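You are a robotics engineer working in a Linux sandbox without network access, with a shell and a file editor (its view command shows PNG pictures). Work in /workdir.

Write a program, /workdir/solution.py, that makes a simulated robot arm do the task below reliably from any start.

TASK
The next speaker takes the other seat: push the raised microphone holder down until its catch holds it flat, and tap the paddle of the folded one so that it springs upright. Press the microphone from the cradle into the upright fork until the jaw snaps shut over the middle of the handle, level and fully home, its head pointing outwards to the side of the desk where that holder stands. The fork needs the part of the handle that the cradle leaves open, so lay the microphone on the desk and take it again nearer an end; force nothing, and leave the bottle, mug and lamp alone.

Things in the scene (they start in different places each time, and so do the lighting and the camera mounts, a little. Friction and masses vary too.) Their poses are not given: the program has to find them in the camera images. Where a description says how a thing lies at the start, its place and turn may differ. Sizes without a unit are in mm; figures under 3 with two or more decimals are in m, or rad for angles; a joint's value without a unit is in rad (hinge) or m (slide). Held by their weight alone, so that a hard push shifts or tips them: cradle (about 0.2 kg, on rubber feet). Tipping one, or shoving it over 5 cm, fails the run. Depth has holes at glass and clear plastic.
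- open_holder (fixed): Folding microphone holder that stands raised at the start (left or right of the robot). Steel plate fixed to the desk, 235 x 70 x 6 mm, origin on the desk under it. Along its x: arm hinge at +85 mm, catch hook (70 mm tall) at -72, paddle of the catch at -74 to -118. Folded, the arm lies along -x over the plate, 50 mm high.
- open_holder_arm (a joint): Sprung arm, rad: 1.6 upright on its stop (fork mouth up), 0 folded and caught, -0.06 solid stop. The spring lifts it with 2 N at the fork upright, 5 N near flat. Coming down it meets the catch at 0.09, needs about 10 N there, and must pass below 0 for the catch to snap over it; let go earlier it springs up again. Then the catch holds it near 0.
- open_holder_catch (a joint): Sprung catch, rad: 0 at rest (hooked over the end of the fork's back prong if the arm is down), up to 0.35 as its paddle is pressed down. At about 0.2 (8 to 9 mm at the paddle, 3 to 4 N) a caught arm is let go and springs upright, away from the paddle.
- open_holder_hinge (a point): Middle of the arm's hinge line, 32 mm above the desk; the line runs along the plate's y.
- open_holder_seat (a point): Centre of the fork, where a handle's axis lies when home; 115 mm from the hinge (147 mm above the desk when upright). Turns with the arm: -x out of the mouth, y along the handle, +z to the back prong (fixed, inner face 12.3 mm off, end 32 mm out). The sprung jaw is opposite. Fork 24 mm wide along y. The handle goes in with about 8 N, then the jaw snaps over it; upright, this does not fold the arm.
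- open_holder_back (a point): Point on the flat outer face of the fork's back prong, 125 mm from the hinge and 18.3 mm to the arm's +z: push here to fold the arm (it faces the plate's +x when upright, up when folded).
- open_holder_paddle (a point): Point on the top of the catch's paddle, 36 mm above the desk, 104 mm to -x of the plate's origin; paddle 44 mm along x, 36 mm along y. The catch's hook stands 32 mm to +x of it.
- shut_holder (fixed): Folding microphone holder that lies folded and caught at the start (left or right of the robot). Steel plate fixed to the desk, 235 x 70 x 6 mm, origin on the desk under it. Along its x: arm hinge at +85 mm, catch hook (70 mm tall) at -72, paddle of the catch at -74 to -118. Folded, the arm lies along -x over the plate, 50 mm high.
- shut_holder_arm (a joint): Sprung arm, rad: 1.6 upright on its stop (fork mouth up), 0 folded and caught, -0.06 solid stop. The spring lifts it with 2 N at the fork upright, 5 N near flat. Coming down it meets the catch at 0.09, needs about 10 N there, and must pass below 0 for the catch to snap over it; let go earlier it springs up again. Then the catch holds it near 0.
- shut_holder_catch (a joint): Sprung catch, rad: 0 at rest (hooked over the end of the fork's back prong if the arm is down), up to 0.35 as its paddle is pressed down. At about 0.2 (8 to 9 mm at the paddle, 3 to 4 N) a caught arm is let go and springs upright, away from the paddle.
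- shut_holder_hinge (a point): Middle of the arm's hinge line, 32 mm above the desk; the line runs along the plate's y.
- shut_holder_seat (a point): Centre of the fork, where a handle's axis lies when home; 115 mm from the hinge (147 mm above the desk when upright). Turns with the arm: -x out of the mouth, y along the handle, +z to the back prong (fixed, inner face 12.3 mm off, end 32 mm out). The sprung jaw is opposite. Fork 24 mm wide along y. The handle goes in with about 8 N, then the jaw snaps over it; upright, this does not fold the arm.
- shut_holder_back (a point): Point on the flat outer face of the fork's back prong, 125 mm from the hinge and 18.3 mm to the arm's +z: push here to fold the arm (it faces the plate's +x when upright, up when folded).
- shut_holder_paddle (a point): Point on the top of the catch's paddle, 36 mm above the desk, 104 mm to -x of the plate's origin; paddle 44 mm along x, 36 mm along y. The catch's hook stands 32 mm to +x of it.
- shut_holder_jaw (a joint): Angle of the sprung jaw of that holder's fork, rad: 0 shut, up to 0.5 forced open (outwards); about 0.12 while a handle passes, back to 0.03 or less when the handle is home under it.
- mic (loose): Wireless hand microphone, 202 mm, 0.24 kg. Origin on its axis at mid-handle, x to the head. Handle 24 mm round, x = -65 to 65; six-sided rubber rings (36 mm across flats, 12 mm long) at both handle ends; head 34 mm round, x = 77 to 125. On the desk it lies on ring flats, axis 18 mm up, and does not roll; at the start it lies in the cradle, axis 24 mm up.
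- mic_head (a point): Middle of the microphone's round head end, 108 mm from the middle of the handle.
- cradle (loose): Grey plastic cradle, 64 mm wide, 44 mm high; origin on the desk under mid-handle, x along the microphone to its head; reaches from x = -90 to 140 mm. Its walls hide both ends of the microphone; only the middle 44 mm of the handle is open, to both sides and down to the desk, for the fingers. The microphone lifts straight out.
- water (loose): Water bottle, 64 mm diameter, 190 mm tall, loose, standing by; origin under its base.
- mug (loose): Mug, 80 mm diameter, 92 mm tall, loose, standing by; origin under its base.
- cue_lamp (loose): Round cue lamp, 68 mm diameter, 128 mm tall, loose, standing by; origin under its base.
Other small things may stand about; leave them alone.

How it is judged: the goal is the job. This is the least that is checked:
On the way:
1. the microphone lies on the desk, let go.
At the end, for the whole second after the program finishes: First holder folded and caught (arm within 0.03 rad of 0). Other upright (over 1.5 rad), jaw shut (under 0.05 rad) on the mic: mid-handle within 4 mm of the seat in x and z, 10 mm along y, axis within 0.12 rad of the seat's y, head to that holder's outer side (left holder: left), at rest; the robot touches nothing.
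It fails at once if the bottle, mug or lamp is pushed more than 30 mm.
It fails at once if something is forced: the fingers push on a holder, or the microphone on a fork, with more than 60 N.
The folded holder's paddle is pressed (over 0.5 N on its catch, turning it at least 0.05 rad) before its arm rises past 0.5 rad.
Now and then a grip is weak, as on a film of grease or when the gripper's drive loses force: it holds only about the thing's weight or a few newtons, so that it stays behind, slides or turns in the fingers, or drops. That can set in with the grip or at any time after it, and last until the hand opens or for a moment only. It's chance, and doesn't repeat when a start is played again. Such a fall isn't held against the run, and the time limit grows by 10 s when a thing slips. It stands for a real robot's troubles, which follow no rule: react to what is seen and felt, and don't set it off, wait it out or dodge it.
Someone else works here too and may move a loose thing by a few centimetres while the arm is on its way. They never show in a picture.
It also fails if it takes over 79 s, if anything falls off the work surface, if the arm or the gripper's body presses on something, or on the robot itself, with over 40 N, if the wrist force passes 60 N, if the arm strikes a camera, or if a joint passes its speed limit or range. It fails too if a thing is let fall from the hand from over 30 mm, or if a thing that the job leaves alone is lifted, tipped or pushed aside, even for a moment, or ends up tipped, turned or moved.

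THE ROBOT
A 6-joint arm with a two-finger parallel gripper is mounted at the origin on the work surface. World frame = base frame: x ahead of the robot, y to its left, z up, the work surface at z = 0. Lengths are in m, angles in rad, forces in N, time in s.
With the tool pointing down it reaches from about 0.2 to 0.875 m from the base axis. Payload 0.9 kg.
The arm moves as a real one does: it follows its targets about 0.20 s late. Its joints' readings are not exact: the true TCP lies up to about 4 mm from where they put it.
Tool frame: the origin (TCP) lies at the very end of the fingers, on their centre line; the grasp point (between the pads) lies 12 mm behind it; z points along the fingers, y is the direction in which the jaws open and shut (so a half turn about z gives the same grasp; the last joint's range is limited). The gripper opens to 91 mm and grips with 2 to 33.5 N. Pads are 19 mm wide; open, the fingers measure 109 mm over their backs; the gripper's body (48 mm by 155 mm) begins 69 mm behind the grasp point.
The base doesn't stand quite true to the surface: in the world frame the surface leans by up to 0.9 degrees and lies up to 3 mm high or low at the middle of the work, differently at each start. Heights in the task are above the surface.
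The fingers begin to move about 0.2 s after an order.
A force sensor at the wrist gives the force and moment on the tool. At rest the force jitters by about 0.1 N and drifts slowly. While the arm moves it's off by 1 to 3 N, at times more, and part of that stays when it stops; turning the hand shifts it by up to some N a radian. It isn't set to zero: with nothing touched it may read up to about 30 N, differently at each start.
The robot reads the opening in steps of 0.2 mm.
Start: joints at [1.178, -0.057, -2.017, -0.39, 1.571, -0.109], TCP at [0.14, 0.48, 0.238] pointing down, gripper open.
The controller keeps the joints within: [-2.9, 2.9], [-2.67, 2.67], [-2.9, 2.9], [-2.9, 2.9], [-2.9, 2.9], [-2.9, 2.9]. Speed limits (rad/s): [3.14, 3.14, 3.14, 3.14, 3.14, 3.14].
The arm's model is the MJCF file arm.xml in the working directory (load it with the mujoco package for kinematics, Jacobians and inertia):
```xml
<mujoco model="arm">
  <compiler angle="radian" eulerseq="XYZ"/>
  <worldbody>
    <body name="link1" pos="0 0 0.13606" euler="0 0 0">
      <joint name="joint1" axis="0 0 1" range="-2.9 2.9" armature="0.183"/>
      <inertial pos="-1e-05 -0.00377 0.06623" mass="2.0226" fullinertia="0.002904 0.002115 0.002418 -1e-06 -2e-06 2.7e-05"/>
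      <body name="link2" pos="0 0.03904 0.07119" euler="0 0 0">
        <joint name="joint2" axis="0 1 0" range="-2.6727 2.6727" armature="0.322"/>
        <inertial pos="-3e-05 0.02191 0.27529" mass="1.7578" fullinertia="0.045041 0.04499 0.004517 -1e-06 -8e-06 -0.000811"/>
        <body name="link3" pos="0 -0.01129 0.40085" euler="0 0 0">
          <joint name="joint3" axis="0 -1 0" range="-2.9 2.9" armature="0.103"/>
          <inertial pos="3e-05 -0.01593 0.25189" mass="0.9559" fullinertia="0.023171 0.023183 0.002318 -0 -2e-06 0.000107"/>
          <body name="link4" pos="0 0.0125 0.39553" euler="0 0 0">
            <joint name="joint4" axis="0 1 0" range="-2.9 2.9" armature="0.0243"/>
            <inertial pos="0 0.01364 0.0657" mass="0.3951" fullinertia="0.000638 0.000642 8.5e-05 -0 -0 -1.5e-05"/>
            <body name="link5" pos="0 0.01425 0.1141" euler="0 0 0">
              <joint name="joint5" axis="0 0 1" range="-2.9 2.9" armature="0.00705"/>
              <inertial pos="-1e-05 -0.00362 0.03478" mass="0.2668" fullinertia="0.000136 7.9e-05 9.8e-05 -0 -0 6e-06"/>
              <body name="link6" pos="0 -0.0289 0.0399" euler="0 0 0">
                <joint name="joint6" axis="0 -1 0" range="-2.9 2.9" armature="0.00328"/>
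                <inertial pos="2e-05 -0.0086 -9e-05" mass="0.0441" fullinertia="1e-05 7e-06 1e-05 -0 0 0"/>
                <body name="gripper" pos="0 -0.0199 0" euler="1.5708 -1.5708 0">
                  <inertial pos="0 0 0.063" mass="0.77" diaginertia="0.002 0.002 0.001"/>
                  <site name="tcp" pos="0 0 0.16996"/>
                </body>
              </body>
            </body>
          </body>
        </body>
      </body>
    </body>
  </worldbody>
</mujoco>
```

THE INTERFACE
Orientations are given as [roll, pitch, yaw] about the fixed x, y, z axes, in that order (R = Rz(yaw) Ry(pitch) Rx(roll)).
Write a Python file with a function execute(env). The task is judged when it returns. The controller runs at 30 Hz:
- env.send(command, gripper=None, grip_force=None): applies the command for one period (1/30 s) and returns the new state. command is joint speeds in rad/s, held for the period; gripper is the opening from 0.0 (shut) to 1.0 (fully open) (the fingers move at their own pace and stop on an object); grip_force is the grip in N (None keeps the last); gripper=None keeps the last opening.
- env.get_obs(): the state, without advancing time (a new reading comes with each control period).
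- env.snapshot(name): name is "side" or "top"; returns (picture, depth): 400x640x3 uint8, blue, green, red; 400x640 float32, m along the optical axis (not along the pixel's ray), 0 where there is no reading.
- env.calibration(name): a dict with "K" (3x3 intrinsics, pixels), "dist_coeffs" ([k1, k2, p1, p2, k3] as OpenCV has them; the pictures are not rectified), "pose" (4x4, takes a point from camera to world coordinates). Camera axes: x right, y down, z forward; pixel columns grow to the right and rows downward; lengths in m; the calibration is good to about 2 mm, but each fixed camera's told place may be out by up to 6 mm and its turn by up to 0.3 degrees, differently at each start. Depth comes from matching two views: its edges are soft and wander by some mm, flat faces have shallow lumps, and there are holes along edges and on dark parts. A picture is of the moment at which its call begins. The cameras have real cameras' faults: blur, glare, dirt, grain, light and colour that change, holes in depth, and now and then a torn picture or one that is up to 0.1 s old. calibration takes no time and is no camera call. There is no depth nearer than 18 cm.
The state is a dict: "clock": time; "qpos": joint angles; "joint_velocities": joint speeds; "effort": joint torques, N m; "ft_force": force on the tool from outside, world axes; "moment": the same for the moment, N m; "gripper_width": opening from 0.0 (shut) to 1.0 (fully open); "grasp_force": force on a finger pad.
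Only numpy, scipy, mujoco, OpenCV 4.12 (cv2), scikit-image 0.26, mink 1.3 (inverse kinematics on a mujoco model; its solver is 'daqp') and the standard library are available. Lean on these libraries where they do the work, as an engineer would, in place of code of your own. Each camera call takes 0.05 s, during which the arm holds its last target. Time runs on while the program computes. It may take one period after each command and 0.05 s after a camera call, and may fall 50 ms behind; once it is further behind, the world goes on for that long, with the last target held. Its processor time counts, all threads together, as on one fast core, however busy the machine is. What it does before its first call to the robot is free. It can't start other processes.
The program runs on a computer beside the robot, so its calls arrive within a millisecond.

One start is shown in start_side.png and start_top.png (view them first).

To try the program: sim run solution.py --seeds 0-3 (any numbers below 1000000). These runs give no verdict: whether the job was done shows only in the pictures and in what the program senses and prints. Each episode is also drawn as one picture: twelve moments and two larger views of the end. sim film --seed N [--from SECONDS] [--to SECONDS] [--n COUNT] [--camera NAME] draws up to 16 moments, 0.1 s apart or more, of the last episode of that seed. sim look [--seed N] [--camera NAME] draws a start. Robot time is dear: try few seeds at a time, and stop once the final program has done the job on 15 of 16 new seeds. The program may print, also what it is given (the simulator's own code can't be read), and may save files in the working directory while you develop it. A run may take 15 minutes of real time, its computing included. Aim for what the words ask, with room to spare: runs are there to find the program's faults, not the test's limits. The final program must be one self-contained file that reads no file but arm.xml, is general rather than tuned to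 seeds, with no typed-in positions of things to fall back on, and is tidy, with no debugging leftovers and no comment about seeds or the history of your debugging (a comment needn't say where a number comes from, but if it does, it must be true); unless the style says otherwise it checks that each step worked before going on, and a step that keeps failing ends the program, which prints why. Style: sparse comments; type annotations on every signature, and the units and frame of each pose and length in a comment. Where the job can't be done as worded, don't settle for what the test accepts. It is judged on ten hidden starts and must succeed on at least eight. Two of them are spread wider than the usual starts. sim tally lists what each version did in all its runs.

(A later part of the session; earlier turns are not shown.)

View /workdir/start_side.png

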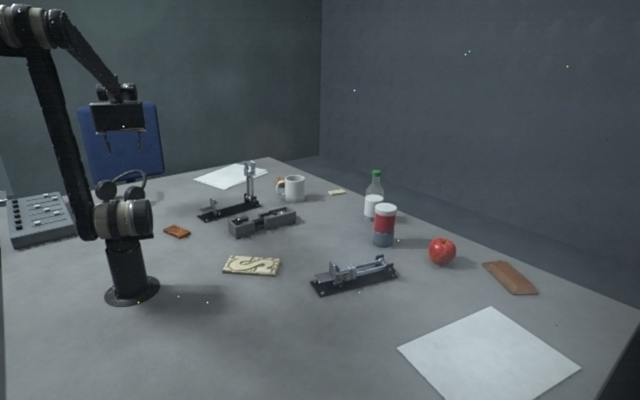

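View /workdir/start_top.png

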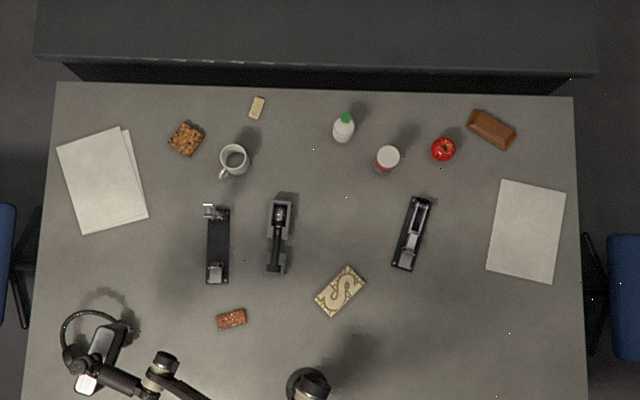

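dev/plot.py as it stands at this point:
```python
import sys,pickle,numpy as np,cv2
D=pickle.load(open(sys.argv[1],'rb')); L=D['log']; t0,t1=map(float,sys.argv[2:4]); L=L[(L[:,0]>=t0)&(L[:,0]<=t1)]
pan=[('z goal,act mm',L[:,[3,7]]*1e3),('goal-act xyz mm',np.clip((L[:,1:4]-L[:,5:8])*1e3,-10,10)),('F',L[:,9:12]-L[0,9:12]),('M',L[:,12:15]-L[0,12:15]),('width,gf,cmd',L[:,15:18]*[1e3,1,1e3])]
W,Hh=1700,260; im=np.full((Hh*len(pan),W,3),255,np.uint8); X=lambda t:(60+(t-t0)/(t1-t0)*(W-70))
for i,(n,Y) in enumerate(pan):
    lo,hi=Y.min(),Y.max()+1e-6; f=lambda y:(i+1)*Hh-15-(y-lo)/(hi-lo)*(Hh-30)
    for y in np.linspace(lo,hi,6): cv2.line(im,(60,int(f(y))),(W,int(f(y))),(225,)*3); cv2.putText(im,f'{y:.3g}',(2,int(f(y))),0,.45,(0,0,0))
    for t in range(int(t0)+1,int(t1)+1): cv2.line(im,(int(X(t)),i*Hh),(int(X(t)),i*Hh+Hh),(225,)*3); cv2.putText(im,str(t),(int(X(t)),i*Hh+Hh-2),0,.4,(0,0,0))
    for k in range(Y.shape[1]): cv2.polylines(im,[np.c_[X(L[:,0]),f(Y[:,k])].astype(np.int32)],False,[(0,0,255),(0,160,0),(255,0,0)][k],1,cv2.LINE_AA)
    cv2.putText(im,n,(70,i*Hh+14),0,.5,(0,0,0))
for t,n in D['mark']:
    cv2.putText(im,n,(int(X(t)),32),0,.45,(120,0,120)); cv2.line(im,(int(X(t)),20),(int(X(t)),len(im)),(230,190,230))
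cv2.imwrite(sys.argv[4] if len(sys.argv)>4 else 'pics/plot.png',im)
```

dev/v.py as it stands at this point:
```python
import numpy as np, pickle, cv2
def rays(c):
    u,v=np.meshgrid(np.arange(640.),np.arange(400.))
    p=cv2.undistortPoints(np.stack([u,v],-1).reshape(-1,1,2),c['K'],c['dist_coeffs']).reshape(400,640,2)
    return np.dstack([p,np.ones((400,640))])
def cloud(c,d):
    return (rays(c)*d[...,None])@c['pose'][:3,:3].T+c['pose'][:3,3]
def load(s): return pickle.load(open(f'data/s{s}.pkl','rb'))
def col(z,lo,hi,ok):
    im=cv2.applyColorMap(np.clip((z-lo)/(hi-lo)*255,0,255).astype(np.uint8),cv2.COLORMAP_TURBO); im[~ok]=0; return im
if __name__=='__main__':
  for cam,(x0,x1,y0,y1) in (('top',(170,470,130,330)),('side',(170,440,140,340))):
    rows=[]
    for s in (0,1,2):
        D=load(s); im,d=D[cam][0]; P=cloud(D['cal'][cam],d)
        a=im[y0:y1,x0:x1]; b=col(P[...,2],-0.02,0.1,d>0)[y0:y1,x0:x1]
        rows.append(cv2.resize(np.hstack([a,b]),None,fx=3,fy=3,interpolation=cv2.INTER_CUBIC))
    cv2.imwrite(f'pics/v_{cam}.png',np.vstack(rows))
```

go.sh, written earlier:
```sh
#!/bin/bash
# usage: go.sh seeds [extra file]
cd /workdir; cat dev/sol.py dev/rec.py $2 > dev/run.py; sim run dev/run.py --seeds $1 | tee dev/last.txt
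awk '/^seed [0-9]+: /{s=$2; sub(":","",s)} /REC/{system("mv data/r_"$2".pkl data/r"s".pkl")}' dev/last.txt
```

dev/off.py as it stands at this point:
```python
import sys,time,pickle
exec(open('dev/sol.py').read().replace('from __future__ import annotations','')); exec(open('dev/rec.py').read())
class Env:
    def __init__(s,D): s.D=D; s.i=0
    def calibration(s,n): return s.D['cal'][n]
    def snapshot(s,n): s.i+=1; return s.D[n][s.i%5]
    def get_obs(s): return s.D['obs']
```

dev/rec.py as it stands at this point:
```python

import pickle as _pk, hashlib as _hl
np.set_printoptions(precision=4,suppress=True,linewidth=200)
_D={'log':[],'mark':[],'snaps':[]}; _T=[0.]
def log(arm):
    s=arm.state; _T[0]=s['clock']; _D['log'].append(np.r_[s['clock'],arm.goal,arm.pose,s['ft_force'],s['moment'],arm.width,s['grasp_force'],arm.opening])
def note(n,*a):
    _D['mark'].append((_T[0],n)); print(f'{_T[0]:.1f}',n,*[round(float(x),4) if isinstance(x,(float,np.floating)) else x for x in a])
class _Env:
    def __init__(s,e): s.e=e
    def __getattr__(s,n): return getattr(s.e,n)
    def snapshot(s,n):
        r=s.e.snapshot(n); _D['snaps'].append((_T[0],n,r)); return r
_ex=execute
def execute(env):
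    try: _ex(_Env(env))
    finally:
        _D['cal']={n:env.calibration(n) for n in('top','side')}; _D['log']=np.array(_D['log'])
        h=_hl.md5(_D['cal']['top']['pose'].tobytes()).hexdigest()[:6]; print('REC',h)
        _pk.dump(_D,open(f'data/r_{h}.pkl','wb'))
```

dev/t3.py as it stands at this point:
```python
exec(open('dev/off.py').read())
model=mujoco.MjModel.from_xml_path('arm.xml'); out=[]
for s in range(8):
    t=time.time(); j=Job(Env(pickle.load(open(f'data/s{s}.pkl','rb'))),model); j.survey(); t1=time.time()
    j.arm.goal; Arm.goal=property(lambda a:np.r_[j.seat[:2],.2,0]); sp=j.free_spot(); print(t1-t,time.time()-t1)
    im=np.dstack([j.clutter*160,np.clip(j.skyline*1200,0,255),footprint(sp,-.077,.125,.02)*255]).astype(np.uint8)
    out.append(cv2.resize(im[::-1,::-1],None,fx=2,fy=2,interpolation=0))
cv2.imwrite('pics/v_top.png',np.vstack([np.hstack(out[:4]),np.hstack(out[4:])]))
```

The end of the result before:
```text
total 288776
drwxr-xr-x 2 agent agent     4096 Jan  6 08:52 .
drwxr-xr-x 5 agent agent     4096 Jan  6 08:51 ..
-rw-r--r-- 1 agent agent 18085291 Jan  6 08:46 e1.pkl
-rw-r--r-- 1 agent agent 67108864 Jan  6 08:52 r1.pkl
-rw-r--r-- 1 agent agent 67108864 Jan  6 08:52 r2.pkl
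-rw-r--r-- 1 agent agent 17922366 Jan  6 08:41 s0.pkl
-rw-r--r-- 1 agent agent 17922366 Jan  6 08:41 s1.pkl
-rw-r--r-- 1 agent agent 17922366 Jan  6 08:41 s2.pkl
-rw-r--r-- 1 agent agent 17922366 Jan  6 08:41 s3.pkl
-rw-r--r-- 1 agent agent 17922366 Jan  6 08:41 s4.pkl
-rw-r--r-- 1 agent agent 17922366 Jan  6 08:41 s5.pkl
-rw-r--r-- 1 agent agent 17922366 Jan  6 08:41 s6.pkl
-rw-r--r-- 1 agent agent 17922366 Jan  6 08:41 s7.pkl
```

```bash
cd /workdir; rm data/r1.pkl data/r2.pkl; python - <<'E'
s=open('dev/rec.py').read()
a=s.index('class _Env'); b=s.index('_ex=execute')
s=s[:a]+'''_look=Camera.look
def _l(self,frames=3):
    v=_look(self,frames); _D['snaps'].append((_T[0],self.name,v.colour,v.depth.astype(np.float32),self.pose.copy())); del _D['snaps'][6:-22]; return v
Camera.look=_l
_run=Job.run
def _r(self):
    try: _run(self)
    finally: _D['job']={k:v for k,v in vars(self).items() if isinstance(v,(np.ndarray,float))}
Job.run=_r
'''+s[b:].replace('_Env(env)','env')
open('dev/rec.py','w').write(s)
E
dev/go.sh 3-6
```

```text
seed 3: ran (50.18 s, 0.55 s of it while the program computed)
  peaks (forces smoothed over 0.04 s; joint_speed as a share of its limit): {'wrist_N': 25.01, 'joint_speed': 0.66}
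  printed:
    0.0 raised holder [0.44, -0.19, -0.23] [ 0.523  -0.233   0.1443]
    0.0 folded holder [0.59, 0.07, -0.23] [ 0.5626  0.2544 -0.2025]
    0.0 cradle [0.72, 0.14, -0.01] [0.4692 0.0466 0.3491]
    0.0 fold
    4.5 error mm [8.8908 1.2916 0.    ]
    8.8 stop 0.0408 [-0.0127  0.1533  0.0974] 0.0
    8.9 error mm [ 0.      0.     -3.2229]
    8.9 paddle
    11.7 error mm [0.     0.     2.9375]
    13.0 feel
    16.5 error mm [-4.3294  0.8942  0.    ]
    19.2 error mm [1.5056 7.3318 0.    ]
    19.5 spot (np.float64(0.051723538590968426), np.float64(0.0670820393249937), array([0.336 , 0.168 , 1.3683]))
    19.5 take
    21.8 gone 0.0036 925 843
    23.4 gone 0.0 925 729
    24.2 gripped 0.0232 [-0.5585  0.758   0.7299] [-0.0006  0.     -0.001  -0.0007]
    25.1 lifted 0.0232 [ 0.1183 -0.1591 -1.9471]
    25.1 lay
    28.4 laid 0.0051 0.005
    30.6 find
    30.6 microphone [0.55, 0.15, -0.25] [0.3394 0.164  1.3763]
    30.6 take
    32.9 gone 0.0075 276 266
    34.4 gone 0.0152 276 264
    35.2 gripped 0.0232 [-0.419   0.3394  0.0158] [-0.0015  0.0006 -0.0009  0.0008]
    36.1 lifted 0.0232 [ 0.2092  0.3367 -1.3786]
    36.1 insert
    38.7 down
    42.9 home None [0.6552 0.266  0.1341 1.3683] [0.6572 0.2664 0.1323 1.3644]
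    44.8 tug [0.6535 0.2666 0.1343 1.3685] [ 2.5672  0.7651 -1.8728]
    48.6 check
    48.6 seated 0.649 [ 0.0007 -0.0064  0.    ] -0.002
    done: the microphone is in the upright holder
    REC ff7422
seed 4: ran (55.88 s, 0.68 s of it while the program computed)
  peaks (forces smoothed over 0.04 s; joint_speed as a share of its limit): {'wrist_N': 26.16, 'joint_speed': 0.68}
  printed:
    0.0 raised holder [0.36, -0.25, -0.43] [0.4616 0.3486 0.0895]
    0.0 folded holder [0.62, 0.06, -0.21] [ 0.5058 -0.2614 -0.1995]
    0.0 cradle [0.65, 0.09, -0.02] [ 0.5696 -0.062   0.4243]
    0.0 fold
    3.8 error mm [6.3278 0.5681 0.    ]
    7.9 stop 0.0438 [ 0.5792 -0.0605  0.1548] 0.0
    8.0 error mm [ 0.      0.     -0.1906]
    8.0 paddle
    11.0 error mm [0.     0.     2.1683]
    12.3 feel
    15.5 error mm [ 3.611  -0.7266 -0.    ]
    18.4 error mm [-0.6695 -3.3105 -0.    ]
    18.7 spot (np.float64(0.052468262245101295), np.float64(0.07022819946431776), array([ 0.432 ,  0.072 , -1.7703]))
    18.7 take
    20.9 gone 0.0106 867 754
    22.5 gone 0.0015 867 647
    23.3 gripped 0.0232 [-0.0125  0.9084  0.0467] [-0.0005  0.0021 -0.0011  0.0033]
    24.1 lifted 0.0232 [ 0.2711  0.077  -1.9573]
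    24.1 lay
    28.0 laid 0.004 0.0049
    30.1 find
    30.1 microphone [0.51, 0.18, -0.18] [ 0.4396  0.07   -1.7783]
    30.1 take
    32.2 gone 0.0085 301 235
    33.8 gone 0.0 301 218
    34.6 gripped 0.0232 [-0.7269 -0.2105  1.2667] [-0.001   0.0007 -0.001   0.0044]
    35.3 failed the microphone slipped out of the fingers
    trying again: the microphone slipped out of the fingers
    37.3 find
    37.3 microphone [0.5, 0.17, -0.19] [ 0.4466  0.068  -1.7666]
    37.3 take
    39.4 gone 0.0081 314 247
    41.0 gone 0.0044 314 228
    41.8 gripped 0.0232 [-1.3116  0.464   1.4282] [-0.001   0.0007 -0.001   0.0038]
    42.6 lifted 0.0232 [ 0.1566 -0.5398 -1.3197]
    42.6 insert
    45.4 down
    49.5 home 0.133 [ 0.5865 -0.3083  0.134  -1.7703] [ 0.5879 -0.3103  0.1328 -1.7679]
    50.6 tug [ 0.5843 -0.3094  0.1344 -1.7736] [ 2.3943 -0.5606 -1.2374]
    54.3 check
    54.3 seated 0.623 [0.0011 0.0047 0.    ] 0.005
    done: the microphone is in the upright holder
    REC 194529
seed 5: ran (51.19 s, 0.56 s of it while the program computed)
  peaks (forces smoothed over 0.04 s; joint_speed as a share of its limit): {'wrist_N': 25.39, 'joint_speed': 0.62}
  printed:
    0.0 raised holder [0.29, -0.23, -0.3] [ 0.4908 -0.368  -0.0153]
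    0.0 folded holder [0.41, -0.05, -0.21] [ 0.4828  0.3926 -0.2708]
    0.0 cradle [0.67, 0.08, -0.01] [ 0.535 -0.035  0.018]
    0.0 fold
    4.8 error mm [ 7.9724 -0.1217  0.    ]
    9.0 stop 0.0417 [-0.2277 -0.0075  0.1916] 0.0
    9.1 error mm [ 0.      0.     -2.3033]
    9.1 paddle
    12.6 error mm [0.     0.     0.5724]
    13.8 feel
    17.4 error mm [-5.718   1.5818 -0.    ]
    20.2 error mm [0.9098 3.277  0.    ]
    20.6 spot (np.float64(0.057839959134399516), np.float64(0.06997142273814361), array([0.588, 0.144, 1.3  ]))
    20.6 take
    23.1 gone 0.0011 994 928
    24.7 gone 0.0 994 853
    25.6 gripped 0.0232 [ 0.0254 -1.1082  0.4161] [-0.0007 -0.0018 -0.0009 -0.0011]
    26.4 lifted 0.0232 [ 0.0394  0.0056 -2.6881]
    26.4 lay
    29.8 laid 0.0045 0.0051
    31.9 find
    31.9 microphone [0.39, 0.15, -0.26] [0.5924 0.1418 1.296 ]
    31.9 take
    34.1 gone 0.0201 221 199
    35.6 gone 0.0053 221 189
    36.5 gripped 0.0232 [-0.0796  0.5283 -0.3158] [ 0.0001 -0.0006 -0.0006 -0.0034]
    37.3 lifted 0.0232 [-0.3695  0.2859 -2.3219]
    37.3 insert
    39.7 down
    43.9 home None [0.576  0.3979 0.1344 1.3   ] [0.5777 0.4008 0.1328 1.299 ]
    45.7 tug [0.5743 0.3974 0.1344 1.3004] [ 2.3202  0.4734 -0.6412]
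    49.6 check
    49.6 seated 0.4992 [ 0.0011 -0.0055  0.    ] 0.008
    done: the microphone is in the upright holder
    REC ac7c4a
seed 6: ran (48.87 s, 0.57 s of it while the program computed)
  peaks (forces smoothed over 0.04 s; joint_speed as a share of its limit): {'wrist_N': 25.72, 'joint_speed': 0.65}
  printed:
    0.0 raised holder [0.39, -0.3, -0.25] [ 0.461   0.3796 -0.2525]
    0.0 folded holder [0.61, 0.09, -0.36] [ 0.4816 -0.199  -0.1003]
    0.0 cradle [0.7, 0.13, 0.01] [0.486  0.0334 0.6871]
    0.0 fold
    3.9 error mm [ 4.42   -1.1405  0.    ]
    8.0 stop 0.0427 [-0.1197 -0.414   0.0755] 0.0
    8.1 error mm [ 0.      0.     -1.3407]
    8.1 paddle
    11.2 error mm [0.     0.     0.3941]
    12.5 feel
    15.8 error mm [ 0.4223 -0.0424  0.    ]
    18.5 error mm [0.8267 8.2176 0.    ]
    18.9 spot (np.float64(0.0539894021081002), np.float64(0.07421590126111789), array([ 0.3   , -0.048 , -1.6711]))
    18.9 take
    21.2 gone 0.0026 849 755
    22.7 gone 0.0015 849 649
    23.6 gripped 0.0232 [-0.3794  0.5238  0.7541] [-0.0005  0.0001 -0.001  -0.0002]
    24.4 lifted 0.0232 [ 0.2019  0.0262 -1.3886]
    24.4 lay
    28.4 laid 0.0053 0.005
    30.6 find
    30.6 microphone [0.57, 0.14, -0.16] [ 0.3056 -0.04   -1.6721]
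    30.6 take
    32.7 gone 0.0 458 358
    34.2 gone 0.0 458 350
    35.0 gripped 0.0232 [-1.8177 -0.2584  1.6896] [-0.0014 -0.0013 -0.0009  0.0023]
    35.9 lifted 0.0232 [ 0.2176  0.2511 -2.1524]
    35.9 insert
    38.5 down
    42.6 home 0.1315 [ 0.5666 -0.2377  0.1341 -1.6711] [ 0.5682 -0.2381  0.1315 -1.6667]
    43.7 tug [ 0.5653 -0.2376  0.1329 -1.6718] [ 2.3418 -0.1916 -3.6393]
    47.3 check
    47.3 seated 0.6509 [0.0005 0.0055 0.    ] 0.006
    done: the microphone is in the upright holder
    REC 5411d8
seed 3 drawn, picture: /workdir/pics/film_15_3.png
seed 4 drawn, picture: /workdir/pics/film_15_4.png
seed 5 drawn, picture: /workdir/pics/film_15_5.png
seed 6 drawn, picture: /workdir/pics/film_15_6.png
4 run
```

```bash
cd /workdir; python dev/plot.py data/r3.pkl 39.5 47 pics/plot.png; python dev/plot.py data/r6.pkl 39.5 46 pics/plot2.png
cat > dev/t4.py <<'E'
exec(open('dev/off.py').read())
sys.path.insert(0,'dev'); from v import col
rows=[]
for s in map(int,sys.argv[1:]):
    D=pickle.load(open(f'data/r{s}.pkl','rb')); seat=D['job']['seat']; row=[]
    for t,n,c,d,pose in D['snaps'][-4:]:
        cam=Camera(Env(D),n); cam.pose=pose; p=np.linalg.inv(pose)@np.r_[seat[:2],.17,1]; u,v=(cam.k@p[:3]/p[2])[:2].astype(int)
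        sl=np.s_[v-50:v+50,u-60:u+60]; z=cam.cloud(View(c,c,d))[...,2]
        row.append(np.vstack([cv2.resize(c[sl],None,fx=4,fy=4,interpolation=cv2.INTER_CUBIC),cv2.resize(col(np.nan_to_num(z),.1,.28,np.isfinite(z))[sl],None,fx=4,fy=4,interpolation=0)]))
    rows.append(np.hstack(row))
cv2.imwrite('pics/v_top.png',np.vstack(rows))
E
python dev/t4.py 5 6
```

View /workdir/pics/plot.png

View /workdir/pics/plot2.png

View /workdir/pics/v_top.png

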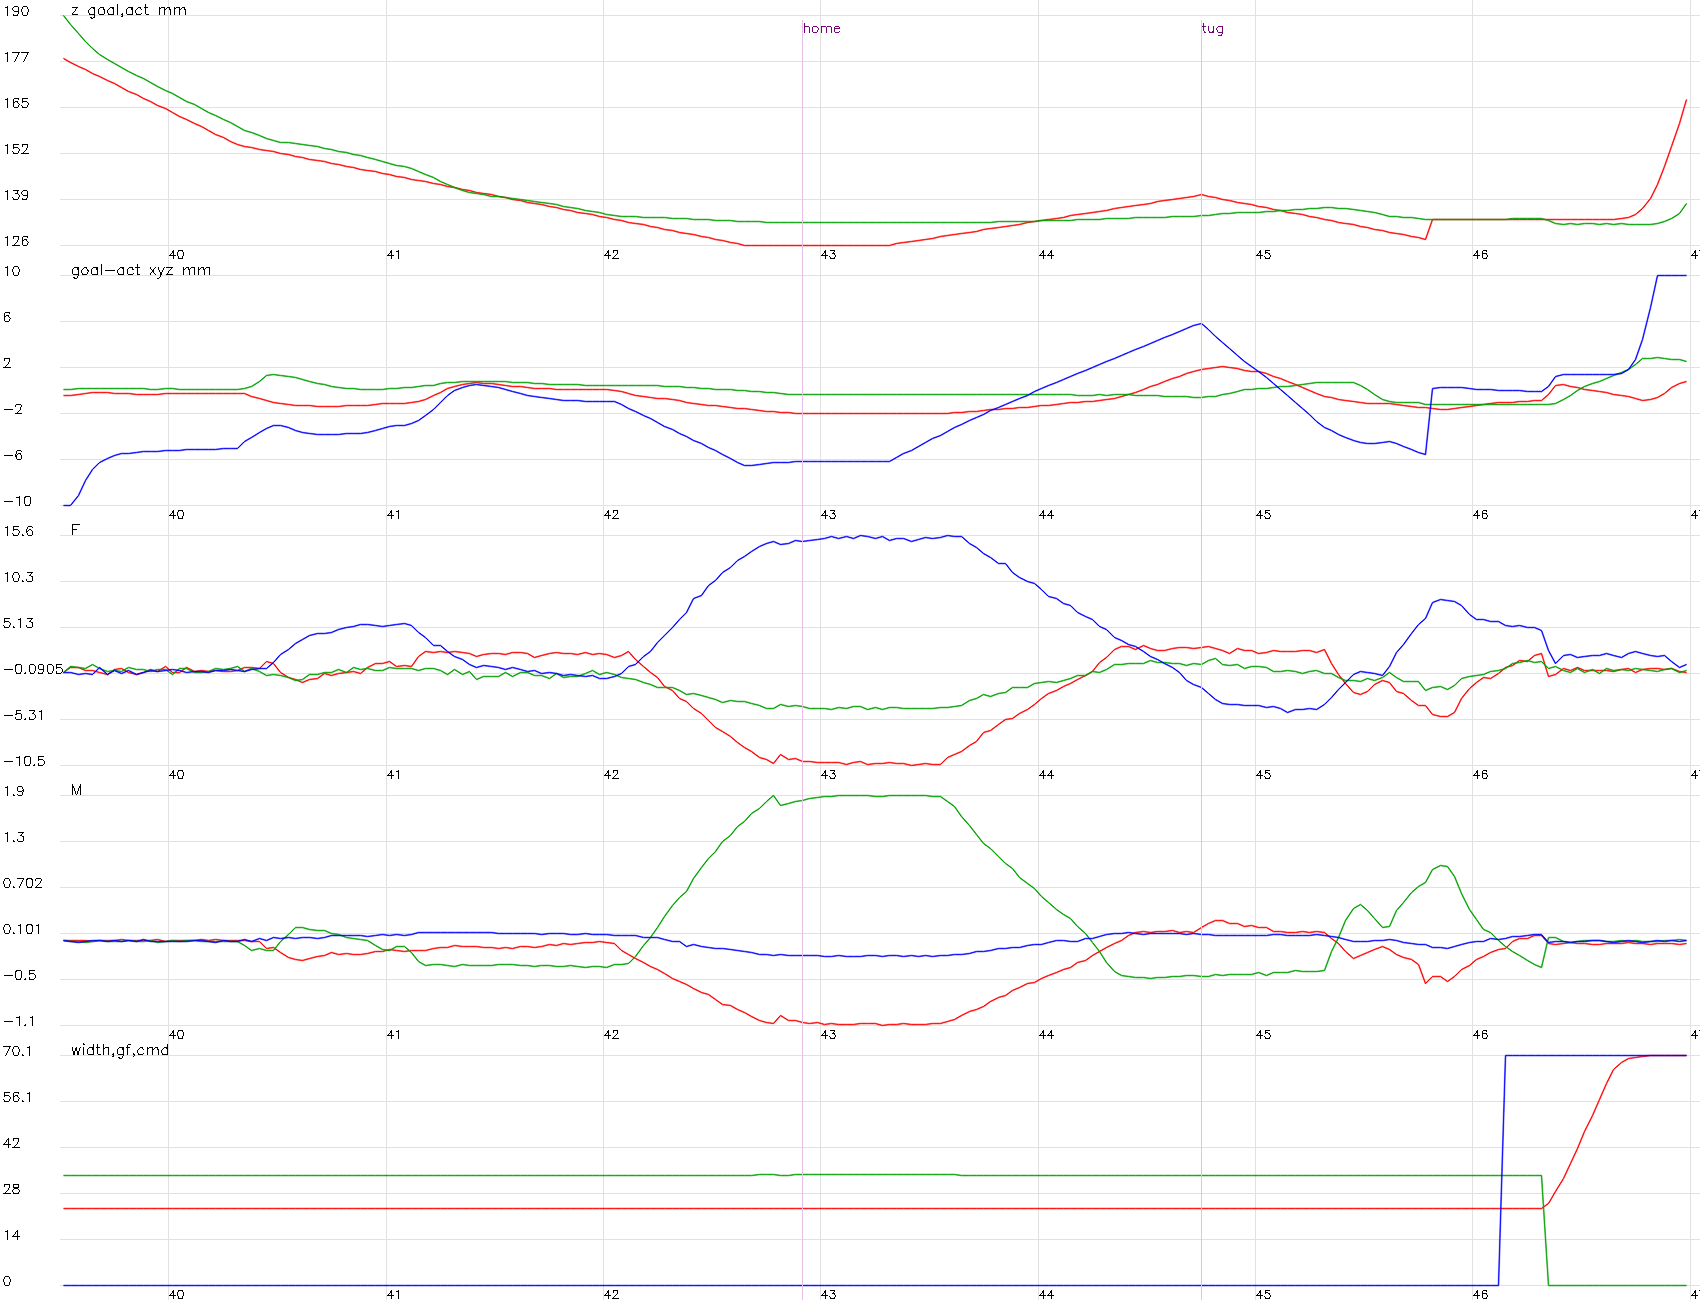

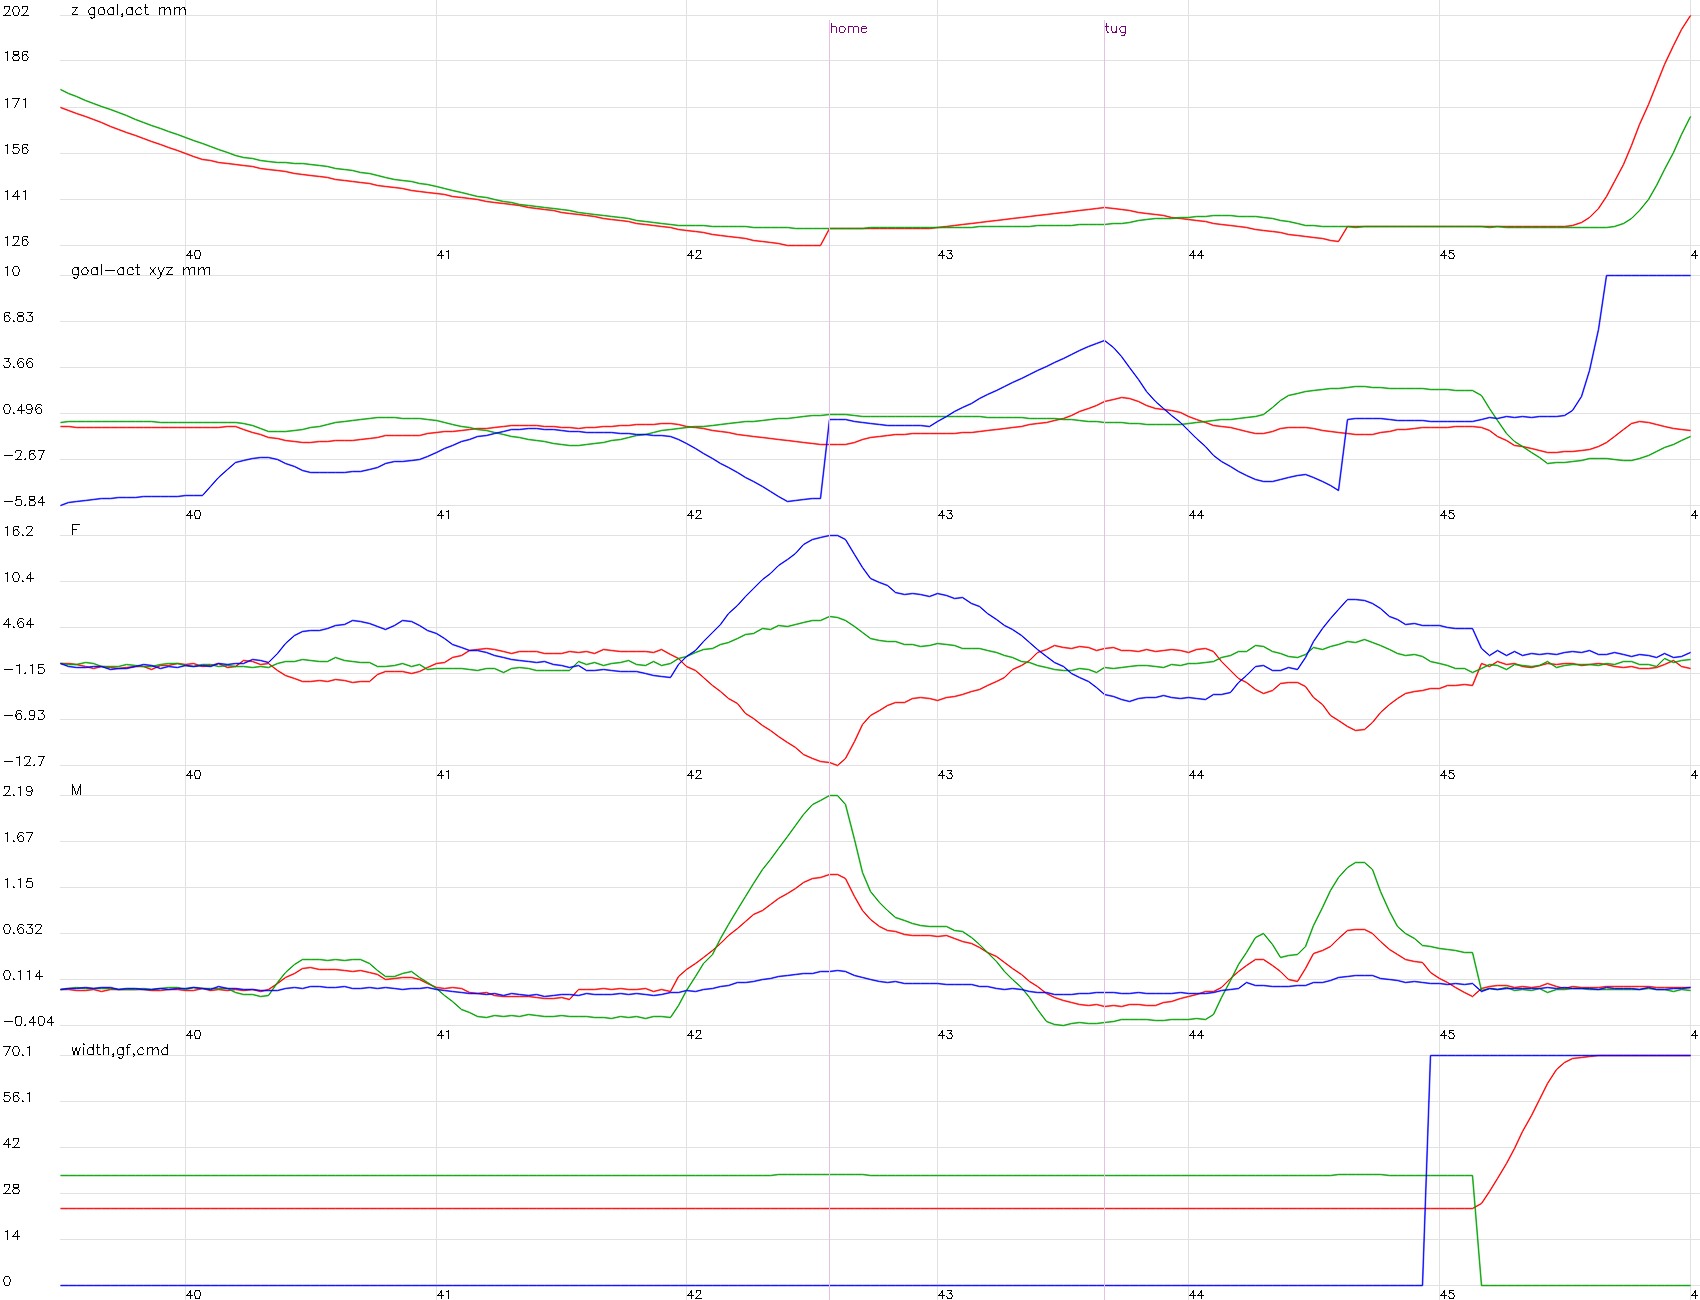

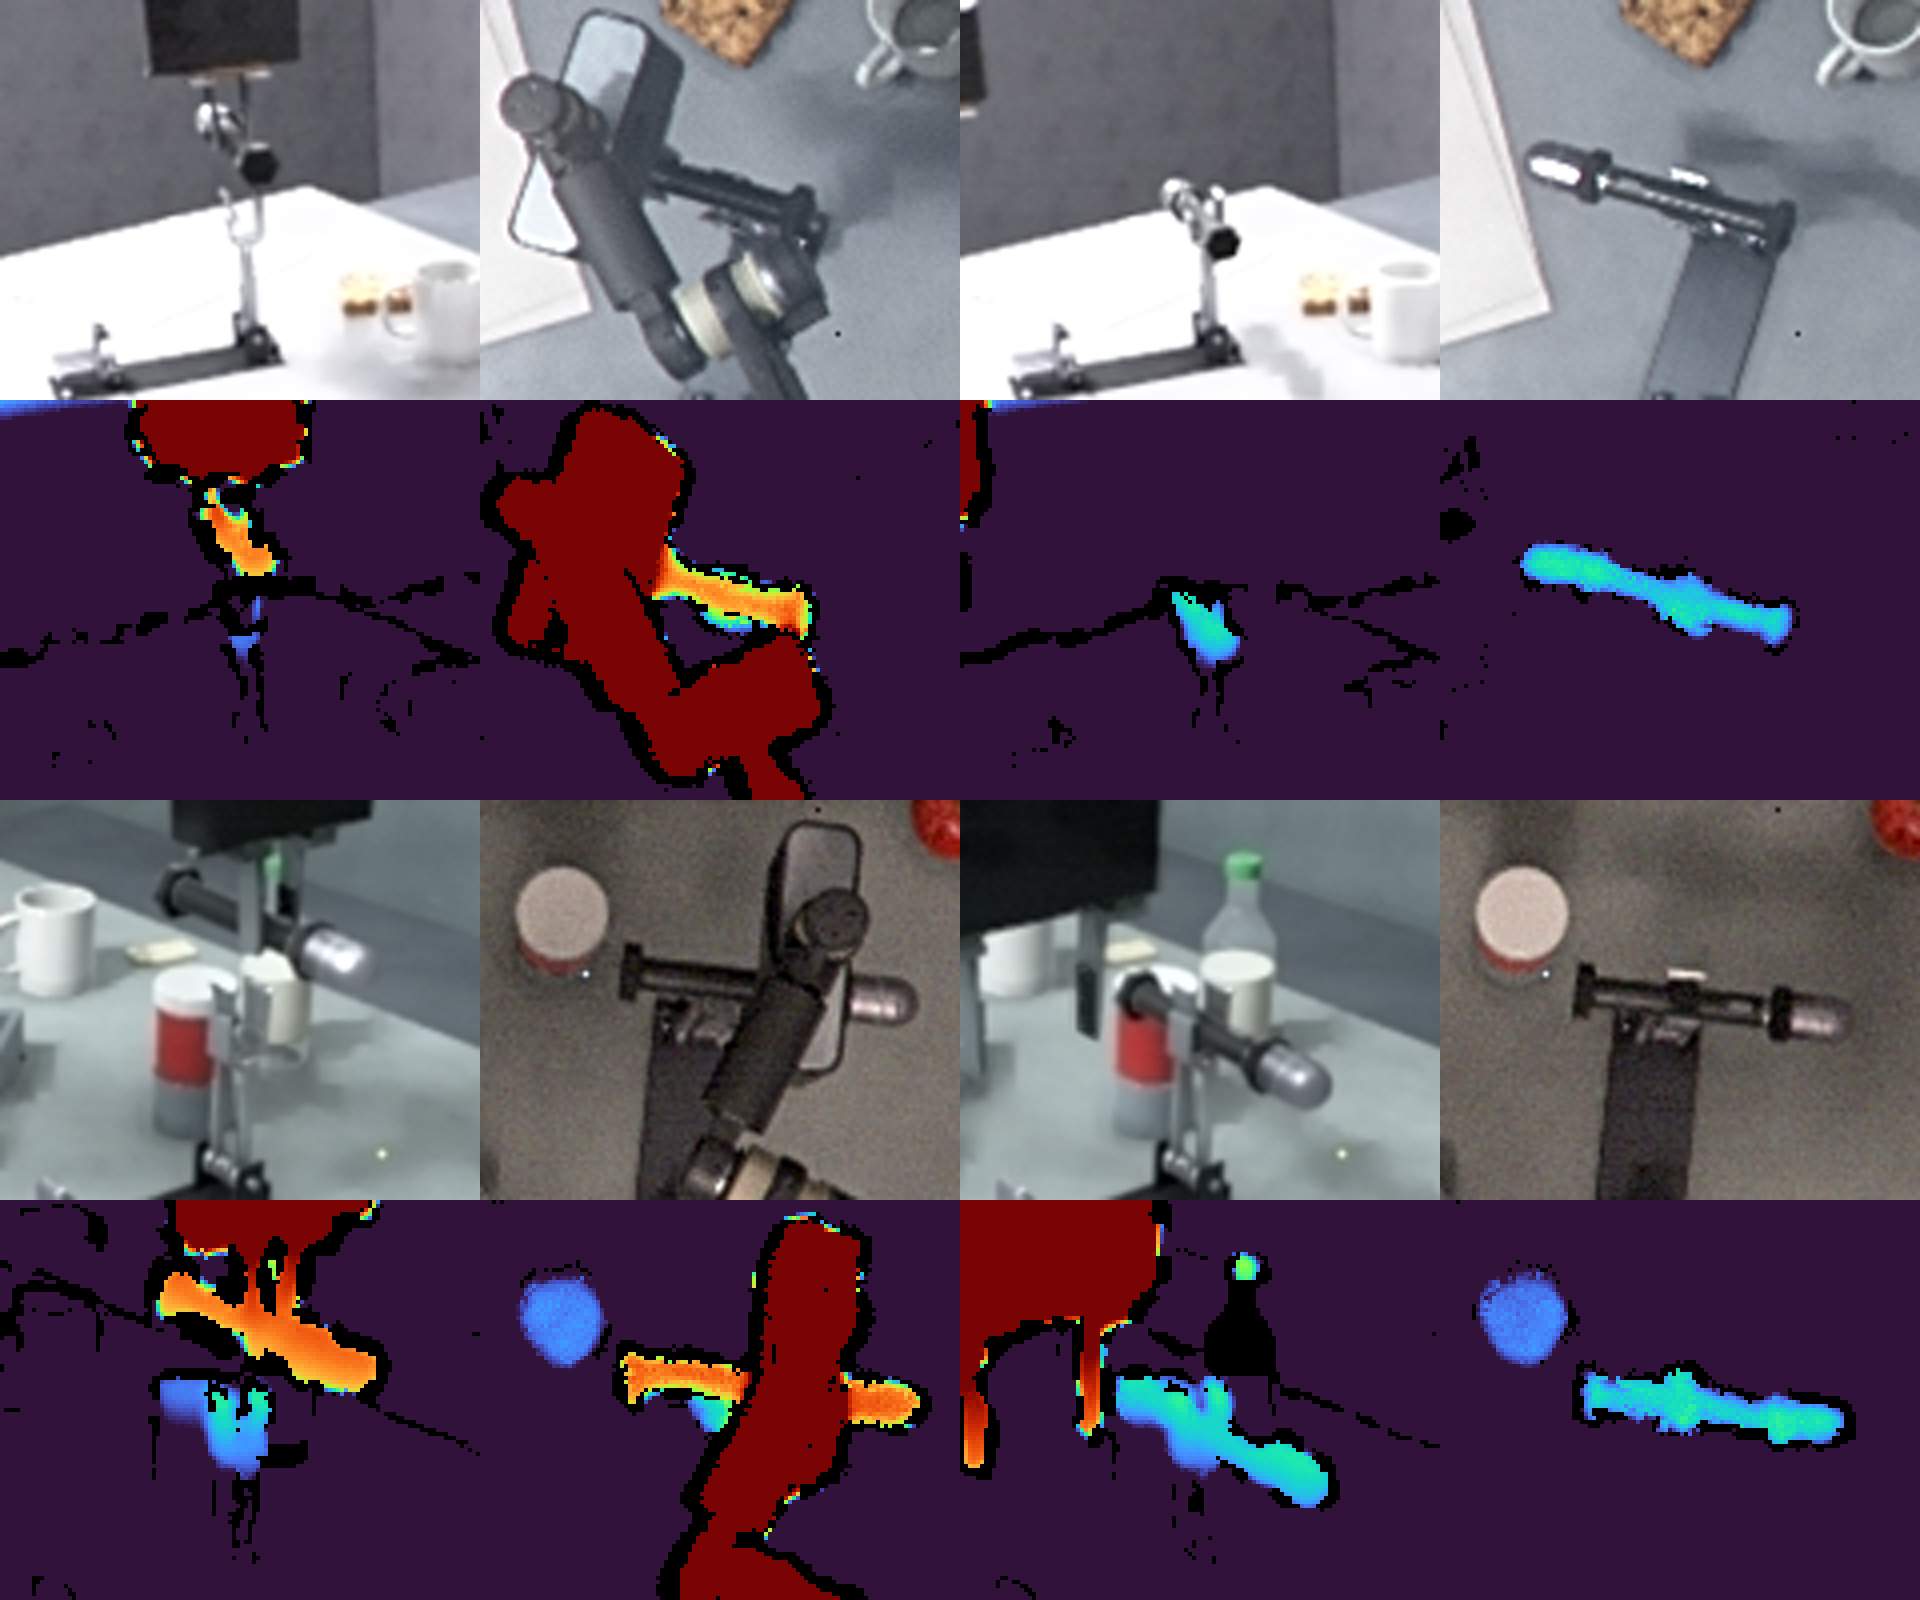

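```bash
cd /workdir; python dev/plot.py data/r4.pkl 33 38 pics/plot.png
cat > dev/t5.py <<'E'
exec(open('dev/off.py').read())
def metric(cam,mic,b,n):
    pb,pn=to_local(mic,cam.cloud(b)),to_local(mic,cam.cloud(n))
    def on(p): return (p[...,0]>-.13)&(p[...,0]<.18)&(abs(p[...,1])<.07)&(p[...,2]>.014)&(p[...,2]<.05)
    x,y,z=np.moveaxis(pb,-1,0); was=(x>-.11)&(x<.16)&(abs(y)<.05)&(z>.014)&(z<.06)
    f=(n.depth-b.depth)[was]; g=np.mean(f[f>-.02]>.022)
    clear=ndimage.binary_erosion((pn[...,2]<.055)&(pb[...,2]<.055),iterations=1)
    c=pn[on(pn)&clear].mean(0)-pb[on(pb)&clear].mean(0)
    return round(float(g),3),round(float(np.hypot(*c[:2])*1e3),1)
def shifted(cam,mic,v,d):
    P=cam.cloud(v); x,y,z=np.moveaxis(to_local(mic,P),-1,0); m=(x>-.115)&(x<.165)&(abs(y)<.055)&(z>.004)&(z<.06)
    dz=(cam.rays@cam.pose[2,:3]); D=v.depth.copy(); D[m]=(-cam.pose[2,3]/dz)[m]
    q=(P[m]+rot_z(mic[2])@np.r_[d,0]-cam.pose[:3,3])@cam.pose[:3,:3]; uv=cv2.projectPoints(q.astype(float),np.zeros(3),np.zeros(3),cam.k,cam.distortion)[0][:,0].round().astype(int)
    np.fmin.at(D,(uv[:,1],uv[:,0]),q[:,2]); return View(0,0,D)
for s in (3,4,5,6):
    D=pickle.load(open(f'data/r{s}.pkl','rb')); S=[(t,View(c,c,d),p) for t,n,c,d,p in D['snaps'] if n=='side']
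    cam=Camera(Env(D),'side'); cam.pose=S[-1][2]
    for mic,i in ((D['job']['cradle'],1),(D['job']['mic'],len(S)-5)):
        b=S[i][1]; print(s,metric(cam,mic,b,S[i+1][1]),metric(cam,mic,b,S[i+2][1]),'|',[metric(cam,mic,shifted(cam,mic,b,d),S[i+1][1]) for d in([.02,0],[-.02,0],[0,.02],[0,-.02])])
    if s==4: print('7mm',metric(cam,D['job']['mic'],S[4][1],S[8][1]))
E
python dev/t5.py
```

View /workdir/pics/plot.png

```text
3 (0.004, 0.6) (0.0, 1.4) | [(0.104, 21.1), (0.218, 18.7), (0.206, 21.0), (0.356, 19.5)]
3 (0.008, 6.5) (0.015, 10.3) | [(0.09, 6.8), (0.16, 20.1), (0.673, 23.3), (0.704, 17.7)]
4 (0.011, 0.1) (0.002, 1.3) | [(0.076, 15.3), (0.2, 18.2), (0.332, 20.2), (0.214, 18.3)]
4 (0.008, 5.7) (0.004, 15.2) | [(0.201, 17.3), (0.08, 8.1), (0.72, 22.7), (0.691, 17.4)]
7mm (0.148, 6.4)
5 (0.001, 0.5) (0.0, 1.5) | [(0.127, 18.9), (0.186, 18.4), (0.136, 18.7), (0.398, 19.0)]
5 (0.02, 11.0) (0.005, 14.6) | [(0.077, 6.3), (0.141, 20.1), (0.726, 24.1), (0.757, 17.2)]
6 (0.003, 3.2) (0.002, 1.2) | [(0.075, 13.3), (0.207, 21.1), (0.278, 20.0), (0.402, 19.5)]
6 (0.0, 3.8) (0.0, 15.1) | [(0.195, 19.1), (0.1, 16.4), (0.7, 22.8), (0.707, 23.9)]
```

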